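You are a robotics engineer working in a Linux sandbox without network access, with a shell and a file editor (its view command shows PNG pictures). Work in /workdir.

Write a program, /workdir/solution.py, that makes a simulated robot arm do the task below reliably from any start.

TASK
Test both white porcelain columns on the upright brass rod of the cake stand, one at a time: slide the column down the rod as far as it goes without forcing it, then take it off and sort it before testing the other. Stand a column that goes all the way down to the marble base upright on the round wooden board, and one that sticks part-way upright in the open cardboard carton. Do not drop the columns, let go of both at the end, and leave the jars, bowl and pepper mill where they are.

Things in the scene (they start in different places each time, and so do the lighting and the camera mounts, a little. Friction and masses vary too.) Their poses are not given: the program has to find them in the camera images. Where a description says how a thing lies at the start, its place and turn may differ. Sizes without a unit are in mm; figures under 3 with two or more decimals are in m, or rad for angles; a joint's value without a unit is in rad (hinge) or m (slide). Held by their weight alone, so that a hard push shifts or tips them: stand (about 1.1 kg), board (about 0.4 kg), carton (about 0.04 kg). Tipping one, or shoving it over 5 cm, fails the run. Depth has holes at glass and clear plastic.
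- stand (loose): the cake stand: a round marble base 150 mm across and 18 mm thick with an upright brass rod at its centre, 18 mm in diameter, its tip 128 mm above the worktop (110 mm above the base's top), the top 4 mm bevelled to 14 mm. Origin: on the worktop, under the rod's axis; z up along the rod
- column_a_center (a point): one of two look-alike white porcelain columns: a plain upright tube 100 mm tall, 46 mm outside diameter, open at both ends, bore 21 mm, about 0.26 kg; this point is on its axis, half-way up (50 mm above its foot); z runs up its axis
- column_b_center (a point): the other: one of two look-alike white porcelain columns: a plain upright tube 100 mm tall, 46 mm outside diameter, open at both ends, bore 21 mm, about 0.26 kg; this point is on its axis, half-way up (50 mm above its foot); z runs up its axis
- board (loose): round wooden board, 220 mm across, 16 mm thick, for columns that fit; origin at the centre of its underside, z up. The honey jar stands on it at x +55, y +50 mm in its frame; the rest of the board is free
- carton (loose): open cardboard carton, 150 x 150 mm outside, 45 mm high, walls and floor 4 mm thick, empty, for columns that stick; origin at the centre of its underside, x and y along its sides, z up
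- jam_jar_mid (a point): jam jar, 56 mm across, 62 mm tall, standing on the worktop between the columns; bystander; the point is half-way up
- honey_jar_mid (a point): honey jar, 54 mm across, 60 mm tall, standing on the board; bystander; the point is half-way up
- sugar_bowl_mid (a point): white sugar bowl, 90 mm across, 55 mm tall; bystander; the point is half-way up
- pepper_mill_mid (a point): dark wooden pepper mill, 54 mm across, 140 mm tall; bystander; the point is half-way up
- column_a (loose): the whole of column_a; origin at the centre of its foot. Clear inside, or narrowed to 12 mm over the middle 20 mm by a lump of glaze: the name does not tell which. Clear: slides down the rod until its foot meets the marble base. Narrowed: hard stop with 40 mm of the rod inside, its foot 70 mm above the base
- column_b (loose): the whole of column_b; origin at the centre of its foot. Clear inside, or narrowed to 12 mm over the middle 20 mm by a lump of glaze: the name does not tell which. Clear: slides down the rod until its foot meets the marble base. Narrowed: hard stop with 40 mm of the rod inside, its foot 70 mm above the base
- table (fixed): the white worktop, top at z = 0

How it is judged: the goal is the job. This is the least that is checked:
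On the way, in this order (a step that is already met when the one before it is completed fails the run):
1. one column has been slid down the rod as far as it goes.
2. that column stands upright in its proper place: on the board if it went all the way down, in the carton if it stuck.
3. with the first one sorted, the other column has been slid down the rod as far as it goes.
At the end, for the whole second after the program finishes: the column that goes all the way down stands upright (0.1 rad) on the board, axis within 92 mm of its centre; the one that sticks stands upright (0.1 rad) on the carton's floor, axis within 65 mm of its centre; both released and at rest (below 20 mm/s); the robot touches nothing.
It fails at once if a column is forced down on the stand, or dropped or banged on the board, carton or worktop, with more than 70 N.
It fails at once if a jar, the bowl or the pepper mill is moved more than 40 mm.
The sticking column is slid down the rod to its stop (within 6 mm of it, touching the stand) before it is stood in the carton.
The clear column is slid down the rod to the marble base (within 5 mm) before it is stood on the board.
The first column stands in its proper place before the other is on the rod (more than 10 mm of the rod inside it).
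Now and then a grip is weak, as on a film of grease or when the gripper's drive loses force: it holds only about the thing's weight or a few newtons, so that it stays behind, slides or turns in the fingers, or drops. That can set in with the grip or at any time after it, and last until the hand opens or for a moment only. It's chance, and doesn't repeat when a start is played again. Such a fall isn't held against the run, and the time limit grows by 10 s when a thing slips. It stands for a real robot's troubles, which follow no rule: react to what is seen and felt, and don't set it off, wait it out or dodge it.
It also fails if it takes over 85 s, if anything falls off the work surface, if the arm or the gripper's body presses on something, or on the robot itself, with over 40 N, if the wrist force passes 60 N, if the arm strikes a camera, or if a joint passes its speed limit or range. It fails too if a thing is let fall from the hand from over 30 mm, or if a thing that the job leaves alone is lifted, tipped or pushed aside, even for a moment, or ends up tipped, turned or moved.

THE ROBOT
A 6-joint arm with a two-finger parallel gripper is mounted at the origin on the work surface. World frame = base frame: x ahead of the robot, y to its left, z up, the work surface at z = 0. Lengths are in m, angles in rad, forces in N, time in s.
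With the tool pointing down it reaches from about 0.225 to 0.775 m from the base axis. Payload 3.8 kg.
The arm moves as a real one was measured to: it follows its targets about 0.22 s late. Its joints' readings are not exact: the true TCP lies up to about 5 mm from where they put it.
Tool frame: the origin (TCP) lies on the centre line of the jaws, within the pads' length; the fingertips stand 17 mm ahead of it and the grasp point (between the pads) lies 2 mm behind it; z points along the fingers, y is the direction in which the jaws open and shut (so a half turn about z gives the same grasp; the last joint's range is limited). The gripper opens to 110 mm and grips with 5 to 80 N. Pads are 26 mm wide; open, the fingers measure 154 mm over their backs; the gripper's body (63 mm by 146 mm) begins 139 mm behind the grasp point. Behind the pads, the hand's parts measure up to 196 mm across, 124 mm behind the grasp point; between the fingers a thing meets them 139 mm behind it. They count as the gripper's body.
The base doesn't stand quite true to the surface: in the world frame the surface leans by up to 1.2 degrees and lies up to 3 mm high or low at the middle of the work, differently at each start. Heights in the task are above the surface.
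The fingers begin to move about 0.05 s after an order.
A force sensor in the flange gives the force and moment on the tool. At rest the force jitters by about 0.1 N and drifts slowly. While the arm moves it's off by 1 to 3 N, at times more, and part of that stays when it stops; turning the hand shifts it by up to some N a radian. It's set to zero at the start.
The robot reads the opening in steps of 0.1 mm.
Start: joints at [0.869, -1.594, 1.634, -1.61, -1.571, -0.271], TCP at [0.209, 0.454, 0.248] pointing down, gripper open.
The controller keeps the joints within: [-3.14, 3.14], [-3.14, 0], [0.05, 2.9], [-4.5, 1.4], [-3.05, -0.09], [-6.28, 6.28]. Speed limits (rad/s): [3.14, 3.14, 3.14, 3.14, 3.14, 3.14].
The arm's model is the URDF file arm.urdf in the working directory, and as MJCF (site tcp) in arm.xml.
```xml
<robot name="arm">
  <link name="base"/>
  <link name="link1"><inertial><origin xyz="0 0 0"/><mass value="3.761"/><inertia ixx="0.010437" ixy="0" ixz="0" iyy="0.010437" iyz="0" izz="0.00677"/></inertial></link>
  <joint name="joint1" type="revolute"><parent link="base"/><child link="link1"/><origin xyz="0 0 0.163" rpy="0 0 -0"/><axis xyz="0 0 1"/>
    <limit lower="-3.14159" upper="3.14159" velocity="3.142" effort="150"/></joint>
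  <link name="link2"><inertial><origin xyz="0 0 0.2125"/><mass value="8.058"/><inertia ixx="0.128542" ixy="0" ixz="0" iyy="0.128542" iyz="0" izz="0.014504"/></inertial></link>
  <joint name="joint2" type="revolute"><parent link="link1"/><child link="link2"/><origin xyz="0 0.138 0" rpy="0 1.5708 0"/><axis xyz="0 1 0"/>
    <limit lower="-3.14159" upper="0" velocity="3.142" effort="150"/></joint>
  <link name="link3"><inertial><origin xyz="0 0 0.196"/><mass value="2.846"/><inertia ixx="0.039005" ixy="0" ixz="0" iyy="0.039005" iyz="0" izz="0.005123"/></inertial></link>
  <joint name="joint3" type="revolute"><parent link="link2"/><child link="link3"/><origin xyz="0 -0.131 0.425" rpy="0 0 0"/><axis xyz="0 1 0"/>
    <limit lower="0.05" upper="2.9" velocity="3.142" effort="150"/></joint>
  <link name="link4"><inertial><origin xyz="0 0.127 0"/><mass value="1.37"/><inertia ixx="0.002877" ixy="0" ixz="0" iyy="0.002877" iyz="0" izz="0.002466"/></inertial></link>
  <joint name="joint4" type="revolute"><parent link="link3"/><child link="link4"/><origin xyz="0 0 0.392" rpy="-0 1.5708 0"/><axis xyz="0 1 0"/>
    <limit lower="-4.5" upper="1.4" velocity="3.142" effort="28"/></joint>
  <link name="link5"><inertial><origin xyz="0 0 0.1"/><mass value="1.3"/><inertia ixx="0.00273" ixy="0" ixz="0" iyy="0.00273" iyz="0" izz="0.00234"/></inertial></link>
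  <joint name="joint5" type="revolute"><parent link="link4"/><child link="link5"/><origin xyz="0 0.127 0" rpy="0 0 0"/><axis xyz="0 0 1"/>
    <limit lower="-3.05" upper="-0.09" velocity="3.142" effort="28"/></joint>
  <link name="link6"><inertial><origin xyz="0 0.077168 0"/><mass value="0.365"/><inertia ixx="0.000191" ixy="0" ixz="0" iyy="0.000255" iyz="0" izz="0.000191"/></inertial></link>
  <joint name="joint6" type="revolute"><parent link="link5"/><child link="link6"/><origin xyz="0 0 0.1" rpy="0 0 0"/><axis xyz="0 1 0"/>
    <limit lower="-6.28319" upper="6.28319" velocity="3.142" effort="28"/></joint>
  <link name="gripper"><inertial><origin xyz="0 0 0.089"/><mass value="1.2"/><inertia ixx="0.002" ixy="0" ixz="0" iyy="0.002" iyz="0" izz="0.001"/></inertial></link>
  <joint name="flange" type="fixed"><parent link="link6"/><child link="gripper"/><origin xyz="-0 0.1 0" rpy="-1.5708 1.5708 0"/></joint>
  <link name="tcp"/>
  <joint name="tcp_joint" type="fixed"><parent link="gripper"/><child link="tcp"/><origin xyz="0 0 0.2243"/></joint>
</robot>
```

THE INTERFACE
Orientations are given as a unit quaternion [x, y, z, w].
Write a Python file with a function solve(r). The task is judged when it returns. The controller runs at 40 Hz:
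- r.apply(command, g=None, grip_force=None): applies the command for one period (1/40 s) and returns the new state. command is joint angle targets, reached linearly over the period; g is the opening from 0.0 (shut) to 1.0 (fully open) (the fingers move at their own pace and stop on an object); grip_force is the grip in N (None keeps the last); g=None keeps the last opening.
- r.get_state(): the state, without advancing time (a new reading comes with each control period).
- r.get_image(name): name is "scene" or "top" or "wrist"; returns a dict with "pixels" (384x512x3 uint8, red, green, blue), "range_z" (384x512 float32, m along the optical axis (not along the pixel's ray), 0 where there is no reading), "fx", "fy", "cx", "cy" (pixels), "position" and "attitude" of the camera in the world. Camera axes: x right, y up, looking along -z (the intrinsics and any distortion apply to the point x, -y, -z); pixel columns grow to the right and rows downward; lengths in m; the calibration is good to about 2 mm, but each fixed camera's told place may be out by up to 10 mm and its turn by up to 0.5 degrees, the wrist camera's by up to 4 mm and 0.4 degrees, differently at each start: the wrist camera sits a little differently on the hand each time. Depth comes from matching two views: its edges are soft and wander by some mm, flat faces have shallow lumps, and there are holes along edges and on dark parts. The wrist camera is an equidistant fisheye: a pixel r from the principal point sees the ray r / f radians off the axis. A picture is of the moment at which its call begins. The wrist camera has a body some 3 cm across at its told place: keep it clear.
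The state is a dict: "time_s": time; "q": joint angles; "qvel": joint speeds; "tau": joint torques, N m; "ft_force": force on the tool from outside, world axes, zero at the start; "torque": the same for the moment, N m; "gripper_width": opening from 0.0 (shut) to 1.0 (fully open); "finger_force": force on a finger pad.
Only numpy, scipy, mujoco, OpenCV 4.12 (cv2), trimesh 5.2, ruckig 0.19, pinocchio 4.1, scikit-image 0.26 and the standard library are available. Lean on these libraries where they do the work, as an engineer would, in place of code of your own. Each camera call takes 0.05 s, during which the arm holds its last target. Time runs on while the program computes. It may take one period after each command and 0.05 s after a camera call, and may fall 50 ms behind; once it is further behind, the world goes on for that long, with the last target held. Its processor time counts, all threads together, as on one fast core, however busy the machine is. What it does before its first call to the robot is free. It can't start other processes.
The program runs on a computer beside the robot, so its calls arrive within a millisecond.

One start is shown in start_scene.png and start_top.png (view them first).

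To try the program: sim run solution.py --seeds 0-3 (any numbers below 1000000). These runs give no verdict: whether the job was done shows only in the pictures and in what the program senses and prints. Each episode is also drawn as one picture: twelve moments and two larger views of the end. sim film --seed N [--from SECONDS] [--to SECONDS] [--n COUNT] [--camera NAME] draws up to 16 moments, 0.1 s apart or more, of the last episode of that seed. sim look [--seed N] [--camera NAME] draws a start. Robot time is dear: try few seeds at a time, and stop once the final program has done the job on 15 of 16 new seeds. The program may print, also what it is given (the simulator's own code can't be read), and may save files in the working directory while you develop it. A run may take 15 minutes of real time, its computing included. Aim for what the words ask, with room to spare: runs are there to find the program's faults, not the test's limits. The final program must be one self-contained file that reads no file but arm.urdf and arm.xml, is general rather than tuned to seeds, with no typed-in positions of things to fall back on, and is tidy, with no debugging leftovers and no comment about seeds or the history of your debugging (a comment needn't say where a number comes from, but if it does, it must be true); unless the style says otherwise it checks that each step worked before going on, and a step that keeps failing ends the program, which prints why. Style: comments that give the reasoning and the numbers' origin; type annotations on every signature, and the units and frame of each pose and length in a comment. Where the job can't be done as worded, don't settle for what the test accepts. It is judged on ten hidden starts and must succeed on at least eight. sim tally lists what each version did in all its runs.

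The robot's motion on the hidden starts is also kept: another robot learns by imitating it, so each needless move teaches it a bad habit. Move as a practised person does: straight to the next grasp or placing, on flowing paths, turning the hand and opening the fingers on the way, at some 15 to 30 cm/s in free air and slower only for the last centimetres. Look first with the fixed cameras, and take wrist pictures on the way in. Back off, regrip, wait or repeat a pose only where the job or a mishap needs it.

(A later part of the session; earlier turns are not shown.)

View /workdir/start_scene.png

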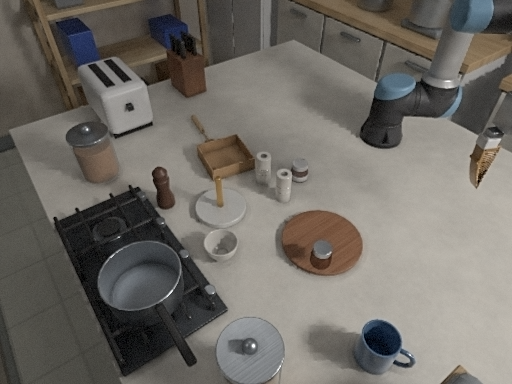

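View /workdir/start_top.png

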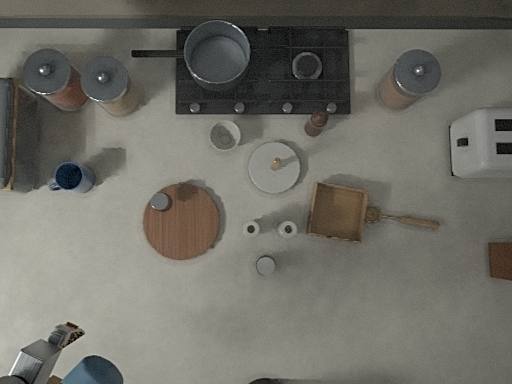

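```bash
cd /workdir; cat > solution.py <<'E'
"""Test two porcelain columns on the cake stand's rod and sort them.

The top camera gives the layout to about a centimetre. The bore clears the rod by only 1.5 mm a
side, so the wrist camera measures the rod and the held column together on the way in: the errors
of the camera mount and of the joint readings are common to both and cancel. The wrist force tells
when the column has stopped, and a picture tells at what height.

Units are m, rad, N and s. Frames:
  world    the robot's base frame.
  worktop  the world frame turned level with the worktop; z is the height above it. Every point,
           height and pose is in this frame unless its comment names another.
  tool     origin at the TCP, z along the fingers, y across the jaws, wrist camera on the -x side.
A "pose" is [x, y, z, yaw, pitch] of the TCP. Yaw is the bearing of the hand's camera side. Pitch
turns the hand about the jaws' axis: 0 points down, more than 0 leans its back to the camera side.
"""
from __future__ import annotations

from collections import deque
from itertools import product
from typing import Any, Callable, NamedTuple

import cv2
import mujoco
import numpy as np
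from scipy.optimize import least_squares
from scipy.spatial import cKDTree
from scipy.spatial.transform import Rotation

Array = np.ndarray
cv2.setNumThreads(1)  # the time of all threads is charged, so more of them gain nothing

# Sizes from the task description, m.
COLUMN_LENGTH, COLUMN_RADIUS, BORE_RADIUS = 0.100, 0.023, 0.0105
ROD_RADIUS, ROD_TIP_RADIUS, ROD_BEVEL = 0.009, 0.007, 0.004
BASE_RADIUS, BOARD_RADIUS, CARTON_HALF_SIDE, HONEY_RADIUS = 0.075, 0.110, 0.075, 0.027
# Heights above the worktop from the same source, m. A narrowed column takes in 40 mm of the rod.
ROD_TIP, BASE_TOP, BOARD_TOP, CARTON_FLOOR = 0.128, 0.018, 0.016, 0.004
STUCK_FOOT = ROD_TIP - 0.040

# The robot, from its description.
PERIOD = 0.025  # s
FULL_OPENING = 0.110  # m
FINGERTIP = 0.017  # m ahead of the TCP
REACH = (0.225, 0.775)  # m from the base axis
FINGER_SIDE = -0.012  # m, tool x of the fingers' side that faces the camera (from wrist depth)

# Choices.
OPENING = 0.074  # m: 14 mm spare on each side of a column, yet slim beside the jam jar
GRASP_HEIGHT = 0.055  # m above the foot: just over the centre of mass, with 6 cm left to slide
GRIP, HARDEST_GRIP = 40.0, 80.0  # N: ample for a 2.6 N column; the maximum is kept for slips
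HEADROOM = 0.028  # m between what travels and the tallest thing beneath its path
FAST, ON_ROD, CREEP = 0.27, 0.08, 0.022  # m/s; a stop at CREEP overshoots 1 mm, at about 8 N/mm
TURN_SPEED = 1.2  # rad/s, well inside the joints' 3.14
CREEP_GAP = 0.010  # m: the lagging arm needs 0.4 s of creep to lose its speed before a contact
TOUCH = 4.0  # N, above the 1 to 3 N by which the force sensor errs in motion
BUMP = 20.0  # N: more than weight and sensor error explain, a third of the wrist's limit
SLIP = 0.004  # m at the column's foot, about ten times the scatter of the in-hand fit
STOP_TOLERANCE = 0.004  # m between the foot's measured height and a known stop
UPRIGHT = 0.09  # rad: a stuck column left on the rod leans up to 3 mm in 40 mm, which still counts
ATTEMPTS = 5  # per column; more would not fit into the time limit

# The height map covers the arm's reach in cells a little larger than a top-camera pixel (3 mm).
CELL = 0.004  # m
GRID = np.stack(np.mgrid[0.0:0.9:CELL, -0.8:0.8:CELL], axis=-1)  # m, each cell's x and y
UP = np.array([0.0, 0.0, 1.0])


class Mishap(Exception):
    """A step went wrong in a way that another attempt may mend."""


class GiveUp(Exception):
    """The job cannot be finished safely."""


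class Tube(NamedTuple):
    """A column: its centre (m) and the unit axis from foot to top, in the frame its user names."""

    centre: Array
    axis: Array

    @property
    def foot(self) -> Array:
        """Centre of the lower end, m."""
        return self.centre - self.axis * COLUMN_LENGTH / 2

    @property
    def lean(self) -> float:
        """Angle between the axis and the frame's z, rad."""
        return float(np.arccos(np.clip(self.axis[2], -1.0, 1.0)))


# ---------------------------------------------------------------------------------- geometry


def standing_at(foot: Array) -> Tube:
    """An upright column with its foot at a point (m)."""
    return Tube(foot + UP * COLUMN_LENGTH / 2, UP)


def span(a: Array, b: Array) -> Array:
    """Horizontal distance (m) between points (m)."""
    return np.hypot(a[..., 0] - b[..., 0], a[..., 1] - b[..., 1])


def bearing(vector: Array, near: float = 0.0) -> float:
    """Direction (rad) of a vector seen from above, within half a turn of `near` (rad)."""
    return near + (np.arctan2(vector[1], vector[0]) - near + np.pi) % (2 * np.pi) - np.pi


def tool_axes(pose: Array) -> Array:
    """Rotation matrix from the tool frame to the worktop frame at a pose."""
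    return Rotation.from_euler("ZY", pose[3:]).as_matrix() * [-1.0, 1.0, -1.0]


def thin(points: Array, count: int) -> Array:
    """At most `count` evenly spread rows, so that a fit ends within the 50 ms a picture grants."""
    return points[np.linspace(0, len(points) - 1, min(count, len(points))).astype(int)]


def fit_worktop(points: Array, bands: tuple[float, ...]) -> tuple[Array, Array]:
    """Rotation whose z is the worktop's normal, and a point on it (m), in the points' frame.

    The worktop is the largest face near z = 0; ever narrower `bands` (m) shed what stands on it.
    """
    points = thin(points, 6000)
    points = points[np.abs(points[:, 2]) < 2 * bands[0]]
    if len(points) < 100:
        raise GiveUp("a camera does not see the worktop")
    terms = np.c_[points[:, :2], np.ones(len(points))]
    plane = np.array([0.0, 0.0, np.median(points[:, 2])])
    for band in bands:
        near = np.abs(points[:, 2] - terms @ plane) < band
        plane = np.linalg.lstsq(terms[near], points[near, 2], rcond=None)[0]
    return Rotation.from_rotvec([plane[1], -plane[0], 0.0]).as_matrix(), points[near].mean(axis=0)


def tube_coordinates(points: Array, tube: Tube) -> tuple[Array, Array]:
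    """Distances (m) of points from a tube's axis, and along it from its centre (same frame)."""
    offsets = points - tube.centre
    along = offsets @ tube.axis
    return np.linalg.norm(offsets - np.outer(along, tube.axis), axis=1), along


def tube_distance(points: Array, tube: Tube) -> Array:
    """Signed distance (m) of points from a column's surface: side, bore and ends (same frame)."""
    radius, along = tube_coordinates(points, tube)
    wall = np.maximum(radius - COLUMN_RADIUS, BORE_RADIUS - radius)
    end = np.abs(along) - COLUMN_LENGTH / 2
    return np.where((wall > 0) & (end > 0), np.hypot(wall, end), np.maximum(wall, end))


def fit_tube(points: Array, tube: Tube, noise: float = 0.001) -> Tube | None:
    """Refine a guessed column on points (m, same frame) with depth `noise` (m); None if absent.

    The guess may be out by some 15 mm sideways and by half a length along its axis.
    """
    points = points[np.linalg.norm(points - tube.centre, axis=1) < 1.1 * COLUMN_LENGTH]
    for margin, scale in ((0.015, 3 * noise), (0.004, noise)):
        radius, along = tube_coordinates(points, tube)
        inside = radius < COLUMN_RADIUS + margin
        if inside.sum() < 80:
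            return None
        near = thin(points[inside], 400)
        # The side says nothing of the place along the axis, so start from the top end as seen.
        centre = tube.centre + tube.axis * (np.percentile(along[inside], 97) - COLUMN_LENGTH / 2)
        axis, across = tube.axis, np.linalg.svd(tube.axis[None])[2][1:]

        def moved(step: Array) -> Tube:
            """The tube shifted by step[:3], its top end swung sideways by step[3:] (m)."""
            half = axis * COLUMN_LENGTH / 2 + step[3:] @ across
            return Tube(centre + step[:3], half / np.linalg.norm(half))

        fit = least_squares(lambda step: tube_distance(near, moved(step)) / scale, np.zeros(5),
                            loss="cauchy", x_scale=0.005, ftol=1e-3, max_nfev=15)
        tube = moved(fit.x)
    return tube if np.mean(np.abs(fit.fun) < 2) > 0.8 else None


def fit_rod(points: Array, guess: Array) -> Array:
    """x and y (m) of the upright rod that best fits points on it.

    Fitting the surface, bevel included, avoids the pull towards the camera that a centroid has.
    """
    above_tip = points[:, 2] - ROD_TIP
    radius = np.interp(above_tip, [-ROD_BEVEL, 0.0], [ROD_RADIUS, ROD_TIP_RADIUS])

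    def error_mm(shift: Array) -> Array:
        """Distances (mm) of the points from the rod when it is shifted (m) from the guess."""
        return 1000 * np.maximum(span(points, guess + shift) - radius, above_tip)

    shift = np.median(points[:, :2], axis=0) - guess
    for loss in ("soft_l1", "cauchy"):
        shift = least_squares(error_mm, shift, loss=loss, f_scale=0.7, x_scale=0.005, ftol=1e-3).x
    return guess + shift


def hand_clearance(pose: Array, obstacles: Array) -> float:
    """Least distance (m) between the open hand at a pose and obstacle points (m)."""
    # Boxes in the tool frame, m, from the robot's description: centre x and z, then half sizes.
    boxes = ((0.0, -0.002, 0.013, OPENING / 2 + 0.022, 0.019),  # the pads
             (0.0, -0.080, 0.015, OPENING / 2 + 0.043, 0.060),  # the fingers behind them
             (0.0, -0.182, 0.032, 0.098, 0.043),  # the body
             (-0.082, -0.205, 0.025, 0.025, 0.025))  # the camera, round its told place
    local = (obstacles[span(obstacles, pose) < 0.3] - pose[:3]) @ tool_axes(pose)
    outside = (np.maximum(np.abs(local - [x, 0.0, z]) - half, 0.0) for x, z, *half in boxes)
    return min(np.linalg.norm(gap, axis=1).min(initial=1.0) for gap in outside)


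def tallest_between(obstacles: Array, start: Array, end: Array, half_width: float) -> float:
    """Height (m) of the tallest obstacle within `half_width` (m) of a line seen from above."""
    line = end[:2] - start[:2]
    share = np.clip((obstacles[:, :2] - start[:2]) @ line / (line @ line + 1e-9), 0.0, 1.0)
    beneath = span(obstacles, start[:2] + np.outer(share, line)) < half_width
    return float(obstacles[beneath, 2].max(initial=0.0))


# ------------------------------------------------------------------------------------ motion


class Arm:
    """Moves the hand through waypoints that may be changed on the way.

    A lead point runs along straight lines at set speeds, and the command is its weighted mean over
    the last 0.35 s. That rounds every corner and keeps accelerations near 1.5 m/s^2.
    """

    SMOOTHING = np.hanning(16)[1:-1] / np.hanning(16).sum()

    def __init__(self, robot: Any, model: mujoco.MjModel, level: Array) -> None:
        """`level` is the rotation matrix from the worktop frame to the world frame."""
        self.robot, self.model, self.data, self.level = robot, model, mujoco.MjData(model), level
        self.floor = 0.0  # m: height of the worktop over the base, as the joint readings put it
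        self.state = robot.get_state()
        self.joints = np.array(self.state["q"])  # rad, the last command
        self.opening, self.grip = FULL_OPENING, GRIP  # m and N, as ordered
        self.watch: Callable[[], None] | None = None  # called every period; may raise a Mishap
        self.forces = deque([self.state["ft_force"]] * 32, maxlen=32)  # N, world, the last 0.8 s
        self.waypoints: deque[tuple[Array, float]] = deque()  # pose, and speed (m/s) towards it
        self.hurry = 0  # periods still to be run faster, to make up for a picture
        position, axes = self.tool()
        self.trail = np.tile(np.r_[position, bearing(-axes[:, 0]), 0.0], (len(self.SMOOTHING), 1))

    @property
    def lead(self) -> Array:
        """Pose of the lead point."""
        return self.trail[-1].copy()

    @property
    def width(self) -> float:
        """Measured opening of the jaws, m."""
        return self.state["gripper_width"] * FULL_OPENING

    def tool(self, joints: Array | None = None) -> tuple[Array, Array]:
        """TCP position (m) and tool axes at the given joint angles (rad), else at the measured."""
        self.data.qpos[:] = self.state["q"] if joints is None else joints
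        mujoco.mj_kinematics(self.model, self.data)
        return (self.data.site_xpos[0] @ self.level - UP * self.floor,
                self.level.T @ self.data.site_xmat[0].reshape(3, 3))

    def solve_joints(self, pose: Array) -> Array | None:
        """Joint angles (rad) for a pose, by Newton steps from the last command, or None."""
        joints, goal_axes, jacobian = self.joints.copy(), tool_axes(pose), np.zeros((6, 6))
        for _ in range(40):
            position, axes = self.tool(joints)
            turn = Rotation.from_matrix(goal_axes @ axes.T).as_rotvec()
            error = np.r_[self.level @ (pose[:3] - position), self.level @ turn]
            if np.abs(error).max() < 1e-5:
                low, high = self.model.jnt_range.T
                return joints if np.all((joints > low + 0.1) & (joints < high - 0.1)) else None
            mujoco.mj_comPos(self.model, self.data)
            mujoco.mj_jacSite(self.model, self.data, jacobian[:3], jacobian[3:], 0)
            step = np.linalg.lstsq(jacobian, error, rcond=None)[0]
            joints += step * min(1.0, 0.3 / np.abs(step).max())  # short steps keep the elbow up
        return None

    def wrist_clearance(self, pose: Array, obstacles: Array) -> float:
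        """Least distance (m) from the arm's wrist to obstacles (m) at a pose; 0 if out of reach."""
        if self.solve_joints(pose) is None:
            return 0.0
        links = np.array([self.data.body(f"link{n}").xpos for n in (4, 5, 6)]) @ self.level
        # Each wrist joint is taken as a ball of 70 mm radius, generous for an arm of this size.
        return np.linalg.norm(obstacles[:, None] - (links - UP * self.floor), axis=2).min() - 0.07

    def raise_floor(self, rise: float) -> None:
        """Take note that the worktop lies higher by `rise` (m), without jolting the hand."""
        self.floor += rise
        self.trail[:, 2] -= rise

    def push(self) -> Array:
        """Force (N, world) that has come on in the last half second, free of the sensor's drift."""
        return self.forces[-1] - np.median(self.forces, axis=0)

    def head_for(self, *waypoints: tuple[Array, float]) -> None:
        """Replace the way ahead with pairs of pose and speed (m/s)."""
        self.waypoints = deque(waypoints)

    def step(self) -> None:
        """Run one control period."""
        lead, time_left = self.lead, PERIOD * (1.5 if self.hurry else 1.0)
        self.hurry = max(self.hurry - 1, 0)
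        while self.waypoints and time_left > 0:
            goal, speed = self.waypoints[0]
            gap = goal - lead
            needed = max(np.linalg.norm(gap[:3]) / speed, np.linalg.norm(gap[3:]) / TURN_SPEED)
            if needed <= time_left:
                lead = self.waypoints.popleft()[0]
            else:
                lead = lead + gap * time_left / needed
            time_left -= needed
        self.trail = np.vstack([self.trail[1:], lead])
        joints = self.solve_joints(self.SMOOTHING @ self.trail)
        if joints is None:
            raise GiveUp("the path leaves the arm's reach")
        self.joints = joints
        self.state = self.robot.apply(joints, self.opening / FULL_OPENING, self.grip)
        self.forces.append(self.state["ft_force"])
        if self.watch:
            self.watch()

    def run_until(self, done: Callable[[], bool], patience: float = 1.0) -> bool:
        """Move until `done`; False if it is still untrue `patience` (s) after the last waypoint."""
        while not done():
            if not self.waypoints:
                patience -= PERIOD
                if patience < 0:
                    return False
            self.step()
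        return True

    def run_out(self) -> None:
        """Move until the lead point is at its last waypoint; the hand is then 0.4 s behind it."""
        self.run_until(lambda: not self.waypoints)

    def arrive(self, within: float = 0.002) -> None:
        """Move until the hand itself is `within` (m) of the last waypoint, and turned as ordered."""
        self.run_out()
        goal, axes = self.lead[:3], tool_axes(self.lead)
        self.run_until(lambda: np.linalg.norm(self.tool()[0] - goal) < within
                       and np.abs(self.tool()[1] - axes).max() * COLUMN_LENGTH < within)

    def halt(self) -> None:
        """Stop where the hand is. The command is ahead of it and would go on pressing."""
        position, axes = self.tool()
        yaw = bearing(np.cross(axes[:, 1], UP), self.lead[3])
        self.trail[:] = np.r_[position, yaw, np.arcsin(axes[2, 0])]
        self.waypoints.clear()

    def picture(self, camera: str) -> dict[str, Any]:
        """Take a picture in passing. It holds the command for two periods, which the two periods
        before it and the two after it make up, so that the hand keeps its pace."""
        self.hurry = 4
        self.step()
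        self.step()
        self.state = self.robot.get_state()
        return self.robot.get_image(camera)


# -------------------------------------------------------------------------------- perception


def pixel_rays(image: dict[str, Any], fisheye: bool) -> Array:
    """Each pixel's point at 1 m of depth, in the camera's frame, m."""
    rows, columns = np.indices(image["range_z"].shape)
    x, y = (columns - image["cx"]) / image["fx"], (rows - image["cy"]) / image["fy"]
    angle = np.maximum(np.hypot(x, y), 1e-9)
    stretch = np.tan(angle) / angle if fisheye else 1.0
    return np.stack([x * stretch, -y * stretch, -np.ones_like(x)], axis=-1).reshape(-1, 3)


def point_cloud(image: dict[str, Any], rays: Array) -> tuple[Array, Array]:
    """Points (m, world) of the pixels that have depth, and which of them are white or grey."""
    depth = image["range_z"].ravel()
    to_world = Rotation.from_quat(image["attitude"]).as_matrix()
    points = (rays * depth[:, None]).compress(depth > 0, axis=0) @ to_world.T + image["position"]
    # In the pictures porcelain is under 15 % saturated; brass, wood and the fingers over 30 %.
    saturation = cv2.cvtColor(image["pixels"], cv2.COLOR_RGB2HSV)[..., 1].ravel()
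    return points, saturation[depth > 0] < 0.23 * 255


def measure_level(images: dict[str, dict[str, Any]]) -> Array:
    """Rotation from worktop to world frame: the mean of what the cameras see, as each errs."""
    clouds = (point_cloud(im, pixel_rays(im, name == "wrist"))[0] for name, im in images.items())
    turns = [fit_worktop(cloud, (0.02, 0.01, 0.006, 0.005))[0] for cloud in clouds]
    return Rotation.from_matrix(turns).mean().as_matrix()


class WristCamera:
    """Turns wrist pictures into points that are true to the fingers and to the worktop."""

    def __init__(self, arm: Arm, image: dict[str, Any]) -> None:
        """Measure the mount's error from a picture of the fully open fingers."""
        self.arm, self.rays = arm, pixel_rays(image, fisheye=True)
        position, axes = arm.tool()
        x, y, z = ((point_cloud(image, self.rays)[0] - position) @ axes).T  # m, tool frame
        fingers = (np.abs(z + 0.02) < 0.025) & (np.abs(x) < 0.03)
        side = np.median(x[fingers & (np.abs(y) > FULL_OPENING / 2 + 0.006)])
        faces = fingers & (np.abs(x - side + FINGER_SIDE) < 0.006)
        middle = (np.median(y[faces & (y > 0)]) + np.median(y[faces & (y < 0)])) / 2
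        self.mount_error = np.array([side - FINGER_SIDE, middle, 0.0])  # m, tool frame
        self.points_in(image)

    def look(self) -> tuple[Array, Array]:
        """Take a picture and return its white and its coloured points (m)."""
        return self.points_in(self.arm.picture("wrist"))

    def points_in(self, image: dict[str, Any]) -> tuple[Array, Array]:
        """White and coloured points (m) higher than the board and the base, without the hand.

        Also tells the arm the worktop's height here, as the joints' error changes with the place.
        """
        position, axes = self.arm.tool()
        world, white = point_cloud(image, self.rays)
        points = world @ self.arm.level - (UP * self.arm.floor + axes @ self.mount_error)
        tilt, on_worktop = fit_worktop(points, (0.008, 0.004, 0.0025, 0.0025))
        raised = points[:, 2] > on_worktop[2] + BASE_TOP + 0.005
        offsets, white = points[raised] - position, white[raised]
        x, y, z = (offsets @ axes).T  # m, tool frame
        hand = (z < -0.1) | ((z < FINGERTIP + 0.008) & (np.abs(x) < 0.018)
                             & (np.abs(y) > self.arm.width / 2 - 0.002))
        # Levelling about the TCP leaves the fingers where the mount's calibration put them.
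        floor = position[2] + (on_worktop - position) @ tilt[:, 2]
        self.arm.raise_floor(floor)
        points = offsets @ tilt + (position - UP * floor)
        return points[white & ~hand], points[~white & ~hand]


class HeightMap:
    """The worktop as the top camera sees it. Things are told apart by outline and height."""

    def __init__(self, image: dict[str, Any], level: Array) -> None:
        """`level` is the rotation matrix from the worktop frame to the world frame."""
        world, white = point_cloud(image, pixel_rays(image, fisheye=False))
        points, camera = world @ level, image["position"] @ level
        tilt, on_worktop = fit_worktop(points, (0.02, 0.01, 0.006, 0.005))
        # What tilt is left is the camera's own error, so it is undone about the camera.
        points = (points - camera) @ tilt + np.r_[camera[:2], (camera - on_worktop) @ tilt[:, 2]]
        self.white = points[white & (points[:, 2] > BASE_TOP + 0.008)]  # m
        cells = np.round((points[:, :2] - GRID[0, 0]) / CELL).astype(int)
        # Nothing but the robot itself is taller than 0.22 m within its reach.
        keep = np.all((cells >= 0) & (cells < GRID.shape[:2]), axis=1) & (points[:, 2] < 0.22)
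        self.heights = np.zeros(GRID.shape[:2])  # m
        np.maximum.at(self.heights, tuple(cells[keep].T), points[keep, 2])
        self.offsets = np.stack(np.mgrid[-33:34, -33:34], axis=-1) * CELL  # m, a template's cells

    def share(self, template: Array, low: float, high: float = 1.0) -> Array:
        """For a template centred on each cell, its share with heights from `low` to `high` (m)."""
        mask = ((self.heights > low) & (self.heights < high)).astype(np.float32)
        return cv2.filter2D(mask, -1, template / template.sum(), borderType=cv2.BORDER_CONSTANT)

    def ring(self, inner: float, outer: float) -> Array:
        """Template of the cells between two radii (m)."""
        radius = np.linalg.norm(self.offsets, axis=-1)
        return (radius >= inner) & (radius <= outer)

    @staticmethod
    def peak(score: Array, name: str) -> Array:
        """x and y (m) of the best score within reach. A perfect match scores 1."""
        radius = np.linalg.norm(GRID, axis=-1)
        score = np.where((radius > REACH[0] - 0.03) & (radius < REACH[1] + 0.08), score, 0.0)
        if score.max() < 0.4:
            raise GiveUp(f"the top camera does not show {name}")
        best = GRID.reshape(-1, 2)[score.argmax()]
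        weights = np.maximum(score - 0.85 * score.max(), 0.0) * (span(GRID, best) < 0.02)
        return np.tensordot(weights, GRID, 2) / weights.sum()

    def find_columns(self) -> list[Array]:
        """x and y (m) of both columns: rings 100 mm high with nothing as high around or in them."""
        score = (self.share(self.ring(BORE_RADIUS, COLUMN_RADIUS - 0.002), 0.085, 0.112)
                 - 2 * self.share(self.ring(0.032, 0.044), 0.080)
                 - 2 * self.share(self.ring(0.0, 0.032), 0.115))
        first = self.peak(score, "a column")
        return [first, self.peak(score * (span(GRID, first) > 2 * COLUMN_RADIUS), "both columns")]

    def find_rod(self) -> Array:
        """x and y (m) of the stand: a low disc of the base's size with a tall middle."""
        score = (self.share(self.ring(0.03, BASE_RADIUS), 0.010, 0.028)
                 - self.share(self.ring(BASE_RADIUS + 0.004, BASE_RADIUS + 0.016), 0.010, 0.028))
        return self.peak(score * (self.share(self.ring(0.0, 0.02), 0.09) > 0.02), "the stand")

    def find_board_spot(self) -> Array:
        """A point (m) on the board, 30 mm past its centre as seen from the honey jar."""
        score = (self.share(self.ring(0.0, BOARD_RADIUS), 0.009, 0.025)
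                 - self.share(self.ring(BOARD_RADIUS + 0.004, BOARD_RADIUS + 0.016), 0.009, 0.025))
        centre = self.peak(score, "the board")
        lid = self.share(self.ring(0.0, HONEY_RADIUS), 0.062, 0.090)  # it is 76 mm up
        away = centre - self.peak(lid * (span(GRID, centre) < BOARD_RADIUS), "the honey jar")
        return np.r_[centre + 0.030 * away / np.linalg.norm(away), BOARD_TOP]

    def find_carton_spot(self) -> Array:
        """The middle (m) of the carton's floor: a square of 45 mm walls that is low inside."""
        walls = []
        for angle in np.radians(np.arange(0, 90, 6)):
            turned = self.offsets @ Rotation.from_euler("z", angle).as_matrix()[:2, :2]
            square = np.abs(np.abs(turned).max(axis=-1) - CARTON_HALF_SIDE + 0.002) <= CELL
            walls.append(self.share(square, 0.020, 0.055))  # soft depth lowers thin walls
        score = np.max(walls, axis=0) - self.share(self.ring(0.0, 0.06), 0.012)
        return np.r_[self.peak(score, "the carton"), CARTON_FLOOR]

    def raised_points(self) -> Array:
        """The top (m) of each cell that stands clear of the depth noise (2 mm) of the worktop."""
        return np.dstack([GRID, self.heights])[self.heights > 0.011]


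class Layout:
    """Where things stand, first by the top camera and then as the wrist camera corrects it."""

    def __init__(self, view: HeightMap) -> None:
        self.columns = [standing_at(np.r_[xy, 0.0]) for xy in view.find_columns()]
        self.rod = view.find_rod()  # m, x and y
        self.places = {"board": view.find_board_spot(), "carton": view.find_carton_spot()}  # m
        points = view.raised_points()
        apart = [span(points, column.centre) > COLUMN_RADIUS + 0.012 for column in self.columns]
        self.fixtures = points[np.all(apart, axis=0)]  # m, tops of everything but the columns
        self.top_shift: Array | None = None  # m, from the top camera's places to the true ones

    def register(self, seen: Array, expected: Array) -> None:
        """Once: shift everything by the top camera's error, known from one thing's places (m)."""
        if self.top_shift is None:
            self.top_shift = shift = np.r_[(seen - expected)[:2], 0.0]
            self.columns = [Tube(column.centre + shift, UP) for column in self.columns]
            self.places = {name: spot + shift for name, spot in self.places.items()}
            self.rod, self.fixtures = self.rod + shift[:2], self.fixtures + shift

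    def obstacles(self, index: int) -> Array:
        """Points (m) on top of all that column `index` and the hand must keep clear of."""
        angles = np.linspace(0.0, 2 * np.pi, 24, endpoint=False)
        circle = np.c_[np.cos(angles), np.sin(angles), np.zeros(len(angles))]
        other_top = self.columns[1 - index].centre + UP * COLUMN_LENGTH / 2
        return np.vstack([self.fixtures, other_top + COLUMN_RADIUS * circle,
                          other_top + BORE_RADIUS * circle,
                          np.r_[self.rod, ROD_TIP] + ROD_RADIUS * circle])


def find_stray_column(white: Array, known: Array, noise: float) -> Tube | None:
    """A column at any attitude among white points (m) that the `known` tops (m) do not explain.

    `noise` (m) is that of the camera's depth.
    """
    white = white[(white[:, 2] < 0.2) & (np.abs(np.hypot(*white[:, :2].T) - 0.5) < 0.33)]
    nearest = cKDTree(known[:, :2]).query(white[:, :2], k=16, distance_upper_bound=0.009)[1]
    new = white[white[:, 2] > np.r_[known[:, 2], 0.0][nearest].max(axis=1) + 0.008]
    if len(new) < 80:
        return None
    seeds = thin(new, 200)
    densest = seeds[cKDTree(new).query_ball_point(seeds, 0.03, return_length=True).argmax()]
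    blob = new[np.linalg.norm(new - densest, axis=1) < COLUMN_LENGTH]
    middle = np.median(blob, axis=0)
    longest = np.linalg.eigh(np.cov(blob[span(blob, middle) < 0.06].T))[1][:, 2]
    # Seen from above, the points of a lying column are about 18 mm higher than its axis.
    guesses = (Tube(middle - UP * 0.04, UP),
               Tube(middle - UP * 0.018, longest * np.copysign(1.0, longest[2])))
    fits = [tube for guess in guesses if (tube := fit_tube(blob, guess, noise))]
    shares = [np.mean(np.abs(tube_distance(blob, tube)) < 2 * noise) for tube in fits]
    return fits[int(np.argmax(shares))] if fits and max(shares) > 0.6 else None


# ----------------------------------------------------------------------------------- the job


class ColumnJob:
    """Tests and sorts one column, and mends what goes wrong on the way."""

    def __init__(self, arm: Arm, camera: WristCamera, layout: Layout, index: int,
                 lookout: Array) -> None:
        """`lookout` is a pose in which the arm leaves the top camera's view free."""
        self.arm, self.camera, self.layout = arm, camera, layout
        self.index, self.lookout = index, lookout
        self.held: Tube | None = None  # the column in the tool frame, while it is gripped
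        self.verdict: str | None = None  # "board" or "carton", once it is tested
        self.rod_views: deque[Array] = deque(maxlen=2)  # m, the last pictures' points on the rod

    @property
    def column(self) -> Tube:
        """Where the column is believed to be."""
        if self.held is None:
            return self.layout.columns[self.index]
        position, axes = self.arm.tool()
        return Tube(position + axes @ self.held.centre, axes @ self.held.axis)

    @property
    def obstacles(self) -> Array:
        """Points (m) on top of everything else."""
        return self.layout.obstacles(self.index)

    def on_rod(self) -> bool:
        """Whether the rod is inside the column."""
        foot = self.column.foot
        return span(foot, self.layout.rod) < BORE_RADIUS and foot[2] < ROD_TIP - 2 * ROD_BEVEL

    def is_sorted(self) -> bool:
        """Whether it stands in its place; 45 mm off the spot is still well inside either one."""
        if self.verdict is None:
            return False
        spot, column = self.layout.places[self.verdict], self.column
        return (span(column.foot, spot) < 0.045 and column.lean < UPRIGHT / 2
                and abs(column.foot[2] - spot[2]) < STOP_TOLERANCE)

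    def run(self) -> None:
        """Do the job, taking it up again from wherever a mishap leaves the column."""
        for attempt in range(ATTEMPTS):
            try:
                if attempt:
                    self.recover()
                if not self.is_sorted():
                    self.pick()
                    if self.verdict is None:
                        self.test()
                    self.place()
                print(f"Column {self.index + 1} stands in its place: the {self.verdict}.")
                return
            except Mishap as mishap:
                self.arm.watch = None
                print(f"Column {self.index + 1}, {self.arm.state['time_s']:.1f} s: {mishap}.")
        raise GiveUp(f"column {self.index + 1} is not sorted after {ATTEMPTS} attempts")

    # What is felt and seen on the way.

    def watch_way(self) -> None:
        """Stop if the hand or its load runs into something."""
        if np.linalg.norm(self.arm.push()) > BUMP:
            self.arm.halt()
            raise Mishap("the hand met something in its way")

    def watch_grip(self) -> None:
        """As watch_way, and also notice jaws that shut on nothing or lose their force."""
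        self.watch_way()
        if not self.jaws_filled():
            raise Mishap("it slipped out of the fingers")
        if self.arm.state["finger_force"] < GRIP / 2:
            raise Mishap("the grip went weak")

    def jaws_filled(self) -> bool:
        """Whether the jaws are a column's width apart; the soft pads give by up to 7 mm."""
        return -0.010 < self.arm.width - 2 * COLUMN_RADIUS < 0.003

    def measure_held(self) -> float:
        """Measure the held column, and the rod if in view; return how far (m) the foot slipped."""
        white, coloured = self.camera.look()
        expected = self.column
        seen = fit_tube(white, expected)
        if seen is None:
            raise Mishap("it is not where the fingers had it")
        position, axes = self.arm.tool()
        self.held = Tube((seen.centre - position) @ axes, seen.axis @ axes)
        brass = coloured[(span(coloured, self.layout.rod) < 0.022)
                         & (coloured[:, 2] < ROD_TIP + 0.004)]
        if span(seen.foot, self.layout.rod) > 0.04 and np.sum(brass[:, 2] > STUCK_FOOT) > 60:
            self.rod_views.append(thin(brass, 300))
        return float(np.linalg.norm(seen.foot - expected.foot))

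    def check_held(self) -> None:
        """See that the column has kept its place in the fingers."""
        slip = self.measure_held()
        if slip > SLIP:
            raise Mishap(f"it slid {1000 * slip:.0f} mm in the fingers")

    def read_verdict(self) -> None:
        """Sort a column that has stopped on the rod by the height of its foot."""
        for place, stop in (("board", BASE_TOP), ("carton", STUCK_FOOT)):
            if self.on_rod() and abs(self.column.foot[2] - stop) < STOP_TOLERANCE:
                self.verdict = place

    # Poses.

    def holding(self, place: Array, height: float, yaw: float) -> Array:
        """The pose at `yaw` (rad) that has the held column upright over a place (m), with its
        foot at `height` (m). The hand pitches to undo any turn of the column between the pads."""
        pose = np.r_[place[:2], height, yaw, np.arctan2(self.held.axis[0], -self.held.axis[2])]
        pose[:3] -= tool_axes(pose) @ self.held.foot
        return pose

    def choose_yaw(self, foot: Array, *wishes: float) -> float:
        """The yaw (rad) nearest the wished ones at which the open hand has room round a column
        that stands at `foot` (m)."""
        obstacles = self.obstacles
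        obstacles = obstacles[(span(obstacles, foot) < 0.13) & (obstacles[:, 2] > 0.025)]
        yaws = np.mean(wishes) + np.radians(np.arange(-90, 91, 10))
        room = np.array([hand_clearance(np.r_[foot + UP * GRASP_HEIGHT, yaw, 0.0], obstacles)
                         for yaw in yaws])
        # Each millimetre of room short of 20 mm weighs as much as 0.2 rad of turning.
        best = np.argmin(np.abs(yaws - np.mean(wishes)) + 200 * np.maximum(0.02 - room, 0.0))
        if room[best] <= 0:
            raise GiveUp("there is no room for the fingers beside the column")
        return float(yaws[best])

    # The steps.

    def pick(self) -> None:
        """Take the standing column from above, correcting its place by a picture on the way."""
        arm, foot = self.arm, self.column.foot
        arm.opening, arm.watch = OPENING, self.watch_way
        yaw = arm.lead[3]
        if span(arm.tool()[0], foot) > 0.012:  # else the open fingers already fit round it
            # With the camera facing the rod, little turning is left for the way there.
            to_rod = yaw if self.on_rod() else bearing(self.layout.rod - foot[:2], bearing(foot))
            yaw = self.choose_yaw(foot, yaw, to_rod)
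            self.reach_over(np.r_[foot + UP * (COLUMN_LENGTH + 0.065), yaw, 0.0])
            self.locate()
        grasp = self.column.foot + self.column.axis * GRASP_HEIGHT
        arm.head_for((np.r_[grasp[:2], max(grasp[2], arm.lead[2] - 0.015), yaw, 0.0], FAST / 3),
                     (np.r_[grasp, yaw, 0.0], FAST * 0.7))
        self.close_on_column()

    def reach_over(self, pose: Array) -> None:
        """Send the empty hand to a pose, over whatever stands between."""
        start = self.arm.lead
        height = tallest_between(self.obstacles, start, pose, 0.08) + HEADROOM + FINGERTIP
        self.arm.head_for(*((np.r_[p[:2], max(p[2], height), p[3:]], FAST) for p in (start, pose)))
        self.arm.run_out()

    def locate(self) -> None:
        """Measure the free column with the wrist camera."""
        seen = fit_tube(self.camera.look()[0], self.column)
        if seen is None or seen.axis @ self.column.axis < np.cos(0.3):
            raise Mishap("it is not where it was expected")
        self.layout.register(seen.centre, self.column.centre)
        self.layout.columns[self.index] = seen

    def close_on_column(self) -> None:
        """Finish the move, grip, and check the grip by the jaws' width, their force and sight."""
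        arm = self.arm
        arm.arrive(0.004)  # the jaws take longer to shut than the hand needs for the rest
        arm.opening, arm.grip, arm.watch = 0.0, GRIP, None
        arm.run_until(lambda: arm.state["finger_force"] > 0.9 * GRIP and self.jaws_filled(), 0.6)
        if not self.jaws_filled():
            raise Mishap("the jaws did not close on it")
        position, axes = arm.tool()
        self.held = Tube((self.column.centre - position) @ axes, self.column.axis @ axes)
        self.rod_views.clear()
        self.measure_held()
        arm.watch = self.watch_grip

    def carry(self, place: Array, yaw: float) -> None:
        """Lift the column, see that it came along, and head for a place (m) and a yaw (rad)."""
        arm, foot, on_rod = self.arm, self.column.foot, self.on_rod()
        tallest = tallest_between(self.obstacles, foot, place, COLUMN_RADIUS + 0.025)
        height = max(tallest + HEADROOM, foot[2])
        arm.head_for((self.holding(foot, height, arm.lead[3]), 2 * ON_ROD if on_rod else FAST))
        # The picture comes as late as the path allows: the lead point has then just arrived.
        arm.run_until(lambda: not arm.waypoints or self.column.foot[2] > height - 0.12 > foot[2]
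                      and not on_rod)
        self.check_held()
        if on_rod:  # the hand starts sideways 0.25 s after the order, by when the foot is clear
            arm.run_until(lambda: self.column.foot[2] > ROD_TIP - 0.004)
        arm.head_for(*arm.waypoints, (self.holding(place, height, yaw), FAST))
        arm.run_out()
        self.check_held()

    def test(self) -> None:
        """Slide the column down the rod until it stops, and note where that is."""
        arm, layout = self.arm, self.layout
        # The fingers and the column hide the rod unless the camera leads, to within 0.8 rad.
        ahead = bearing(layout.rod - self.column.foot[:2], bearing(layout.rod))
        yaw = self.choose_yaw(np.r_[layout.rod, BASE_TOP],
                              np.clip(arm.lead[3], ahead - 0.8, ahead + 0.8))
        self.carry(layout.rod, yaw)
        for attempt in range(3):
            if attempt or not self.rod_views:
                self.view_rod_again(yaw)
            layout.rod = fit_rod(np.vstack(self.rod_views), layout.rod)
            self.slide_down(yaw)
            self.read_verdict()
            print(f"Column {self.index + 1} stopped with its foot "
                  f"{1000 * (self.column.foot[2] - BASE_TOP):.1f} mm above the marble.")
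            if self.verdict:
                return
        raise Mishap("it reached neither stop on the rod in three tries")

    def view_rod_again(self, yaw: float) -> None:
        """Draw the column back, at `yaw` (rad), until it no longer hides the rod."""
        self.carry(self.layout.rod - 0.05 * np.array([np.cos(yaw), np.sin(yaw)]), yaw)
        self.arm.arrive()
        self.rod_views.clear()
        self.check_held()
        if not self.rod_views:
            raise Mishap("the wrist camera does not find the rod")

    def slide_down(self, yaw: float) -> None:
        """Lower the column along the rod at `yaw` (rad) until it is stopped, and measure it."""
        arm, rod = self.arm, self.layout.rod
        over = self.holding(rod, ROD_TIP + CREEP_GAP, yaw)
        past_lump = STUCK_FOOT - STOP_TOLERANCE
        # It creeps wherever it may be stopped: from the tip to the lump, and onto the marble.
        arm.head_for((np.r_[over[:2], arm.lead[2], over[3:]], FAST), (over, ON_ROD * 0.7),
                     (self.holding(rod, ROD_TIP - 2 * ROD_BEVEL, yaw), CREEP * 1.3),
                     (self.holding(rod, STUCK_FOOT + CREEP_GAP * 0.7, yaw), CREEP * 2),
                     (self.holding(rod, past_lump, yaw), CREEP),
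                     (self.holding(rod, BASE_TOP + CREEP_GAP * 0.8, yaw), ON_ROD),
                     (self.holding(rod, BASE_TOP - 2 * STOP_TOLERANCE, yaw), CREEP))
        arm.run_until(lambda: span(self.column.foot, rod) < 0.02)
        self.feel_for_stop()  # should the grip fail now, the rod is the best place for the column
        self.measure_held()
        arm.watch = self.watch_grip

    def feel_for_stop(self) -> bool:
        """Follow the waypoints until something bears the column; False if nothing was felt."""
        arm = self.arm
        arm.watch = self.watch_way
        stopped = arm.run_until(lambda: arm.push()[2] > TOUCH or not self.jaws_filled(), 0.5)
        arm.halt()
        arm.watch = None
        if not self.jaws_filled():
            raise Mishap("it slipped out of the fingers")
        return stopped

    def place(self) -> None:
        """Stand the tested column in its place, and check it by a picture on the way up."""
        arm, spot = self.arm, self.layout.places[self.verdict]
        yaw = self.choose_yaw(spot, arm.lead[3])
        self.carry(spot, yaw)
        self.set_down(spot, yaw)
        top = spot[2] + COLUMN_LENGTH
        arm.head_for((np.r_[arm.lead[:2], top + FINGERTIP + 0.05, arm.lead[3:]], FAST))
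        arm.run_out()
        self.locate()
        if not self.is_sorted():
            raise Mishap("it does not stand upright in its place")
        arm.run_until(lambda: arm.tool()[0][2] > top - 0.01)

    def set_down(self, spot: Array, yaw: float) -> None:
        """Lower the column onto a spot (m) at `yaw` (rad), and let go once it is borne."""
        gap = np.clip(self.column.foot[2] - spot[2], 0.0, CREEP_GAP)
        braking = np.clip(self.column.foot[2] - spot[2], 0.0, 3 * CREEP_GAP)
        self.arm.head_for((self.holding(spot, spot[2] + braking, yaw), FAST * 0.8),
                          (self.holding(spot, spot[2] + gap, yaw), FAST * 0.4),
                          (self.holding(spot, spot[2] - 2 * STOP_TOLERANCE, yaw), CREEP))
        felt = self.feel_for_stop()
        if not felt or self.column.foot[2] > spot[2] + STOP_TOLERANCE:
            self.measure_held()  # weak fingers slide along it with too little force to feel
            if self.column.foot[2] > spot[2] + 2 * STOP_TOLERANCE:
                raise Mishap("it was stopped before it reached the surface")
        self.release()

    def release(self) -> None:
        """Open the fingers."""
        self.layout.columns[self.index] = self.column
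        self.held, self.arm.watch, self.arm.opening, self.arm.grip = None, None, OPENING, GRIP
        if not self.arm.run_until(lambda: self.arm.width > OPENING - 0.015):
            raise GiveUp("the gripper does not open")

    # After a mishap.

    def recover(self) -> None:
        """Get back to a free, standing column whose place is known."""
        if self.held is not None and self.jaws_filled():
            self.put_down_nearby()
        else:
            self.arm.head_for()
            self.release()
        last_foot = self.column.foot
        self.search()
        if self.column.lean > UPRIGHT and not self.on_rod():
            self.stand_up(last_foot)
            self.locate()
        self.read_verdict()  # left on the rod, it has gone as far as its weight takes it

    def put_down_nearby(self) -> None:
        """Squeeze harder, and give a badly held column the nearest support before it can fall."""
        arm = self.arm
        arm.grip = HARDEST_GRIP
        arm.halt()
        foot, yaw, rod = self.column.foot, arm.lead[3], self.layout.rod
        if self.on_rod():
            stop = BASE_TOP if self.verdict == "board" or foot[2] < STUCK_FOOT - 0.01 else STUCK_FOOT
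            arm.head_for((self.holding(rod, min(foot[2], stop + CREEP_GAP), yaw), ON_ROD / 2),
                         (self.holding(rod, stop - STOP_TOLERANCE, yaw), CREEP))
            self.feel_for_stop()
            self.measure_held()
            if self.column.foot[2] > stop + 2 * CREEP_GAP:
                raise Mishap("it binds on the rod")
            self.release()
            return
        spot = self.free_spot(foot, self.holding(foot, 0.0, yaw)[3:])
        if self.verdict and (spot is None or span(self.layout.places[self.verdict], foot)
                             < span(spot, foot) + 0.05):
            spot = self.layout.places[self.verdict]
        if spot is None:
            raise GiveUp("there is no free place to put the column down")
        if span(spot, foot) > CREEP_GAP:
            tallest = tallest_between(self.obstacles, foot, spot, COLUMN_RADIUS + 0.005)
            height = max(foot[2], tallest + CREEP_GAP)
            arm.head_for(*((self.holding(place, height, yaw), FAST) for place in (foot, spot)))
            arm.run_out()
        self.set_down(spot, yaw)

    def free_spot(self, near: Array, turn: Array) -> Array | None:
        """The nearest point (m) on the worktop to `near` (m) with room for a column and for the
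        open hand at `turn` (yaw and pitch, rad), or None."""
        obstacles = self.obstacles
        shifts = np.mgrid[-10:11, -10:11].reshape(2, -1).T * 0.02
        spots = near[:2] + shifts[np.argsort(np.linalg.norm(shifts, axis=1))]
        radius = np.linalg.norm(spots, axis=1)
        free = ((cKDTree(obstacles[:, :2]).query(spots)[0] > COLUMN_RADIUS + 0.012)
                & (radius > REACH[0] + 0.05) & (radius < REACH[1] - 0.05))
        tall = thin(obstacles[(obstacles[:, 2] > 0.025) & (span(obstacles, near) < 0.5)], 1500)
        for spot in spots[free]:
            pose = np.r_[spot, GRASP_HEIGHT, turn]
            if hand_clearance(pose, tall) > 0.01 and self.arm.wrist_clearance(pose, tall) > 0.01:
                return np.r_[spot, 0.0]
        return None

    def search(self) -> None:
        """Find the column: under the hand if it stayed upright, else with the top camera."""
        arm, layout = self.arm, self.layout
        arm.arrive(0.01)
        white = self.camera.look()[0]
        found = fit_tube(white, self.column) or find_stray_column(white, self.obstacles, 0.001)
        if found is None or found.lean > UPRIGHT:
            arm.head_for((np.r_[arm.lead[:2], self.lookout[2], arm.lead[3], 0.0], FAST))
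            arm.arrive(0.01)
            found = self.at_rest(lambda: find_stray_column(self.camera.look()[0],
                                                           self.obstacles, 0.001))
        if found is None:
            arm.head_for((self.lookout, FAST))
            arm.arrive(0.03)
            shift = 0.0 if layout.top_shift is None else layout.top_shift
            found = self.at_rest(lambda: find_stray_column(
                HeightMap(arm.picture("top"), arm.level).white + shift, self.obstacles, 0.003))
        if found is None:
            raise Mishap("no camera finds it at rest")
        layout.columns[self.index] = found

    @staticmethod
    def at_rest(find: Callable[[], Tube | None]) -> Tube | None:
        """The column once two sightings agree, as a fallen one may roll; None if it is unseen."""
        before = find()
        for _ in range(40):
            now = find()
            if now is None or before and np.linalg.norm(
                    np.cross(now.centre - before.centre, now.axis)) < 0.001:
                return now
            before = now
        return None

    def plan_stand_up(self, last_foot: Array) -> tuple[Array, Array, Array]:
        """The column's upward axis, the hand's yaw and pitch (rad) to take it at, and the spot (m)
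        to stand it on. `last_foot` (m) is where its foot was before it fell.

        The hand takes it leaning towards its top and ends leaning the other way, which shares out
        the quarter turn and keeps the wrist well above the worktop.
        """
        column, obstacles = self.column, self.obstacles
        obstacles = thin(obstacles[span(obstacles, column.centre) < 0.45], 4000)
        plans = []
        for end, side, share in product((1, -1), (1, -1), (0.5, 0.35, 0.65)):
            axis = end * column.axis
            lean = side * np.arccos(axis[2])
            turn = np.array([bearing(side * axis, bearing(column.centre)), share * lean])
            pose = np.r_[column.centre + UP * 0.004, turn]
            room = min(hand_clearance(pose, obstacles), self.arm.wrist_clearance(pose, obstacles))
            if room > 0 and abs(lean) < 1.9:  # never more than about a quarter turn
                # Its ends look alike; a toppled column's top is the end that fell outwards.
                reversed_end = axis[:2] @ (column.centre - last_foot)[:2] < 0
                cost = (200 * max(0.012 - room, 0.0) + 2 * reversed_end + abs(share - 0.5)
                        + 0.3 * abs(turn[0] - self.arm.lead[3]))
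                plans.append((cost, axis, turn, lean))
        for _, axis, turn, lean in sorted(plans, key=lambda plan: plan[0]):
            spot = self.free_spot(column.centre, turn - [0.0, lean])
            if spot is not None:
                return axis, turn, spot
        raise GiveUp("the fallen column lies where the hand cannot take it")

    def stand_up(self, last_foot: Array) -> None:
        """Stand the fallen column on the worktop; its foot was at `last_foot` (m) before."""
        arm = self.arm
        axis, turn, spot = self.plan_stand_up(last_foot)
        self.layout.columns[self.index] = Tube(self.column.centre, axis)
        arm.watch = self.watch_way
        self.reach_over(np.r_[self.column.centre + UP * 0.12, turn])
        arm.arrive(0.01)
        self.locate()
        # The leaning fingers' corners reach 21 mm below the TCP, so it stays 4 mm above the axis.
        grasp = self.column.centre + UP * 0.004
        arm.head_for((np.r_[grasp + UP * 0.07, turn], FAST / 2), (np.r_[grasp, turn], FAST / 3))
        self.close_on_column()
        height = tallest_between(self.obstacles, grasp, spot, 0.08) + HEADROOM
        upright = self.holding(spot, height, turn[0])
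        arm.head_for((np.r_[grasp[:2], upright[2] + 0.01, turn], FAST / 2), (upright, FAST / 2))
        arm.arrive(0.01)
        self.measure_held()
        self.set_down(spot, turn[0])


def solve(r: Any) -> None:
    """Test and sort both columns, the one nearer to the hand first."""
    model = mujoco.MjModel.from_xml_path("arm.xml")
    try:
        images = {name: r.get_image(name) for name in ("top", "scene", "wrist")}
        arm = Arm(r, model, measure_level(images))
        camera = WristCamera(arm, images["wrist"])
        layout = Layout(HeightMap(images["top"], arm.level))
        start = arm.lead
        layout.columns.sort(key=lambda column: span(column.centre, start))
        for index in range(2):
            ColumnJob(arm, camera, layout, index, start).run()
        arm.arrive(0.005)
    except GiveUp as reason:
        print(f"Stopped: {reason}.")
E
cat > dev/p.py <<'E'
import pickle,sys,time,glob;sys.path.insert(0,'.')
from solution import *
import solution
np.set_printoptions(precision=3,suppress=True,linewidth=200)
op=HeightMap.peak
def pk(s,n):
    p=op(s,n);rad=np.linalg.norm(GRID,axis=-1);s=s*((rad>.195)&(rad<.855));print('%s %.2f/%.2f'%(n[-6:],s.max(),s[span(GRID,p)>.06].max()),end='; ');return p
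HeightMap.peak=staticmethod(pk)
for f in sorted(glob.glob('data/s?.pkl'))+sorted(glob.glob('data/log*.pkl')):
    d=pickle.load(open(f,'rb'))
    if 'log' in f:d={n:im for n,s,im in d[1][:3]}
    t=time.process_time();lv=measure_level({n:d[n] for n in('top','scene','wrist')});L=Layout(HeightMap(d['top'],lv))
    print('\n  ',f,[c.centre[:2] for c in L.columns],L.rod,*L.places.values(),len(L.fixtures),'%.2f'%(time.process_time()-t))
E
python3 dev/p.py
```

```text
column 0.94/0.93; olumns 0.93/0.18;  stand 0.98/0.08;  board 0.87/0.45; ey jar 0.87/0.00; carton 0.77/0.26; 
   data/s0.pkl [array([ 0.432, -0.111]), array([0.474, 0.128])] [0.593 0.025] [0.541 0.375 0.016] [ 0.606 -0.184  0.004] 9285 0.77
column 0.96/0.93; olumns 0.93/0.12;  stand 0.96/0.10;  board 0.88/0.44; ey jar 0.79/0.00; carton 0.70/0.35; 
   data/s1.pkl [array([0.475, 0.197]), array([ 0.444, -0.03 ])] [0.587 0.05 ] [0.619 0.249 0.016] [ 0.518 -0.293  0.004] 10043 0.65
column 0.99/0.85; olumns 0.85/0.04;  stand 0.97/0.10;  board 0.88/0.44; ey jar 0.86/0.00; carton 0.72/0.30; 
   data/s2.pkl [array([ 0.496, -0.105]), array([0.44 , 0.099])] [ 0.684 -0.012] [0.476 0.404 0.016] [ 0.474 -0.37   0.004] 9351 0.64
column 0.90/0.82; olumns 0.82/0.08;  stand 0.98/0.03;  board 0.87/0.45; ey jar 0.82/0.00; carton 0.75/0.27; 
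   data/s3.pkl [array([ 0.43, -0.17]), array([0.507, 0.107])] [ 0.588 -0.002] [0.576 0.289 0.016] [ 0.563 -0.342  0.004] 9876 0.64
column 0.90/0.90; olumns 0.90/0.14;  stand 0.95/0.11;  board 0.87/0.44; ey jar 0.81/0.00; carton 0.69/0.30; 
   data/s4.pkl [array([ 0.454, -0.037]), array([0.569, 0.162])] [ 0.656 -0.022] [0.531 0.393 0.016] [ 0.504 -0.353  0.004] 10059 0.65
column 0.99/0.94; olumns 0.94/0.04;  stand 0.98/0.04;  board 0.89/0.45; ey jar 0.80/0.00; carton 0.80/0.30; 
   data/s5.pkl [array([0.356, 0.273]), array([ 0.381, -0.238])] [ 0.515 -0.069] [0.56  0.345 0.016] [ 0.684 -0.209  0.004] 9863 0.67
column 0.97/0.79; olumns 0.79/0.03;  stand 0.97/0.08;  board 0.86/0.45; ey jar 0.87/0.00; carton 0.78/0.27; 
   data/s6.pkl [array([ 0.391, -0.163]), array([0.442, 0.025])] [0.627 0.008] [0.515 0.413 0.016] [ 0.58  -0.21   0.004] 9716 0.63
column 0.90/0.87; olumns 0.87/0.06;  stand 0.98/0.08;  board 0.89/0.46; ey jar 0.87/0.00; carton 0.82/0.27; 
   data/s7.pkl [array([ 0.448, -0.052]), array([0.448, 0.045])] [ 0.607 -0.046] [0.521 0.207 0.016] [ 0.564 -0.337  0.004] 10101 0.65
column 0.96/0.93; olumns 0.93/0.12;  stand 0.96/0.09;  board 0.88/0.44; ey jar 0.79/0.00; carton 0.71/0.35; 
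   data/log_472670.pkl [array([0.475, 0.197]), array([ 0.444, -0.03 ])] [0.587 0.05 ] [0.619 0.249 0.016] [ 0.518 -0.293  0.004] 10053 0.66
```

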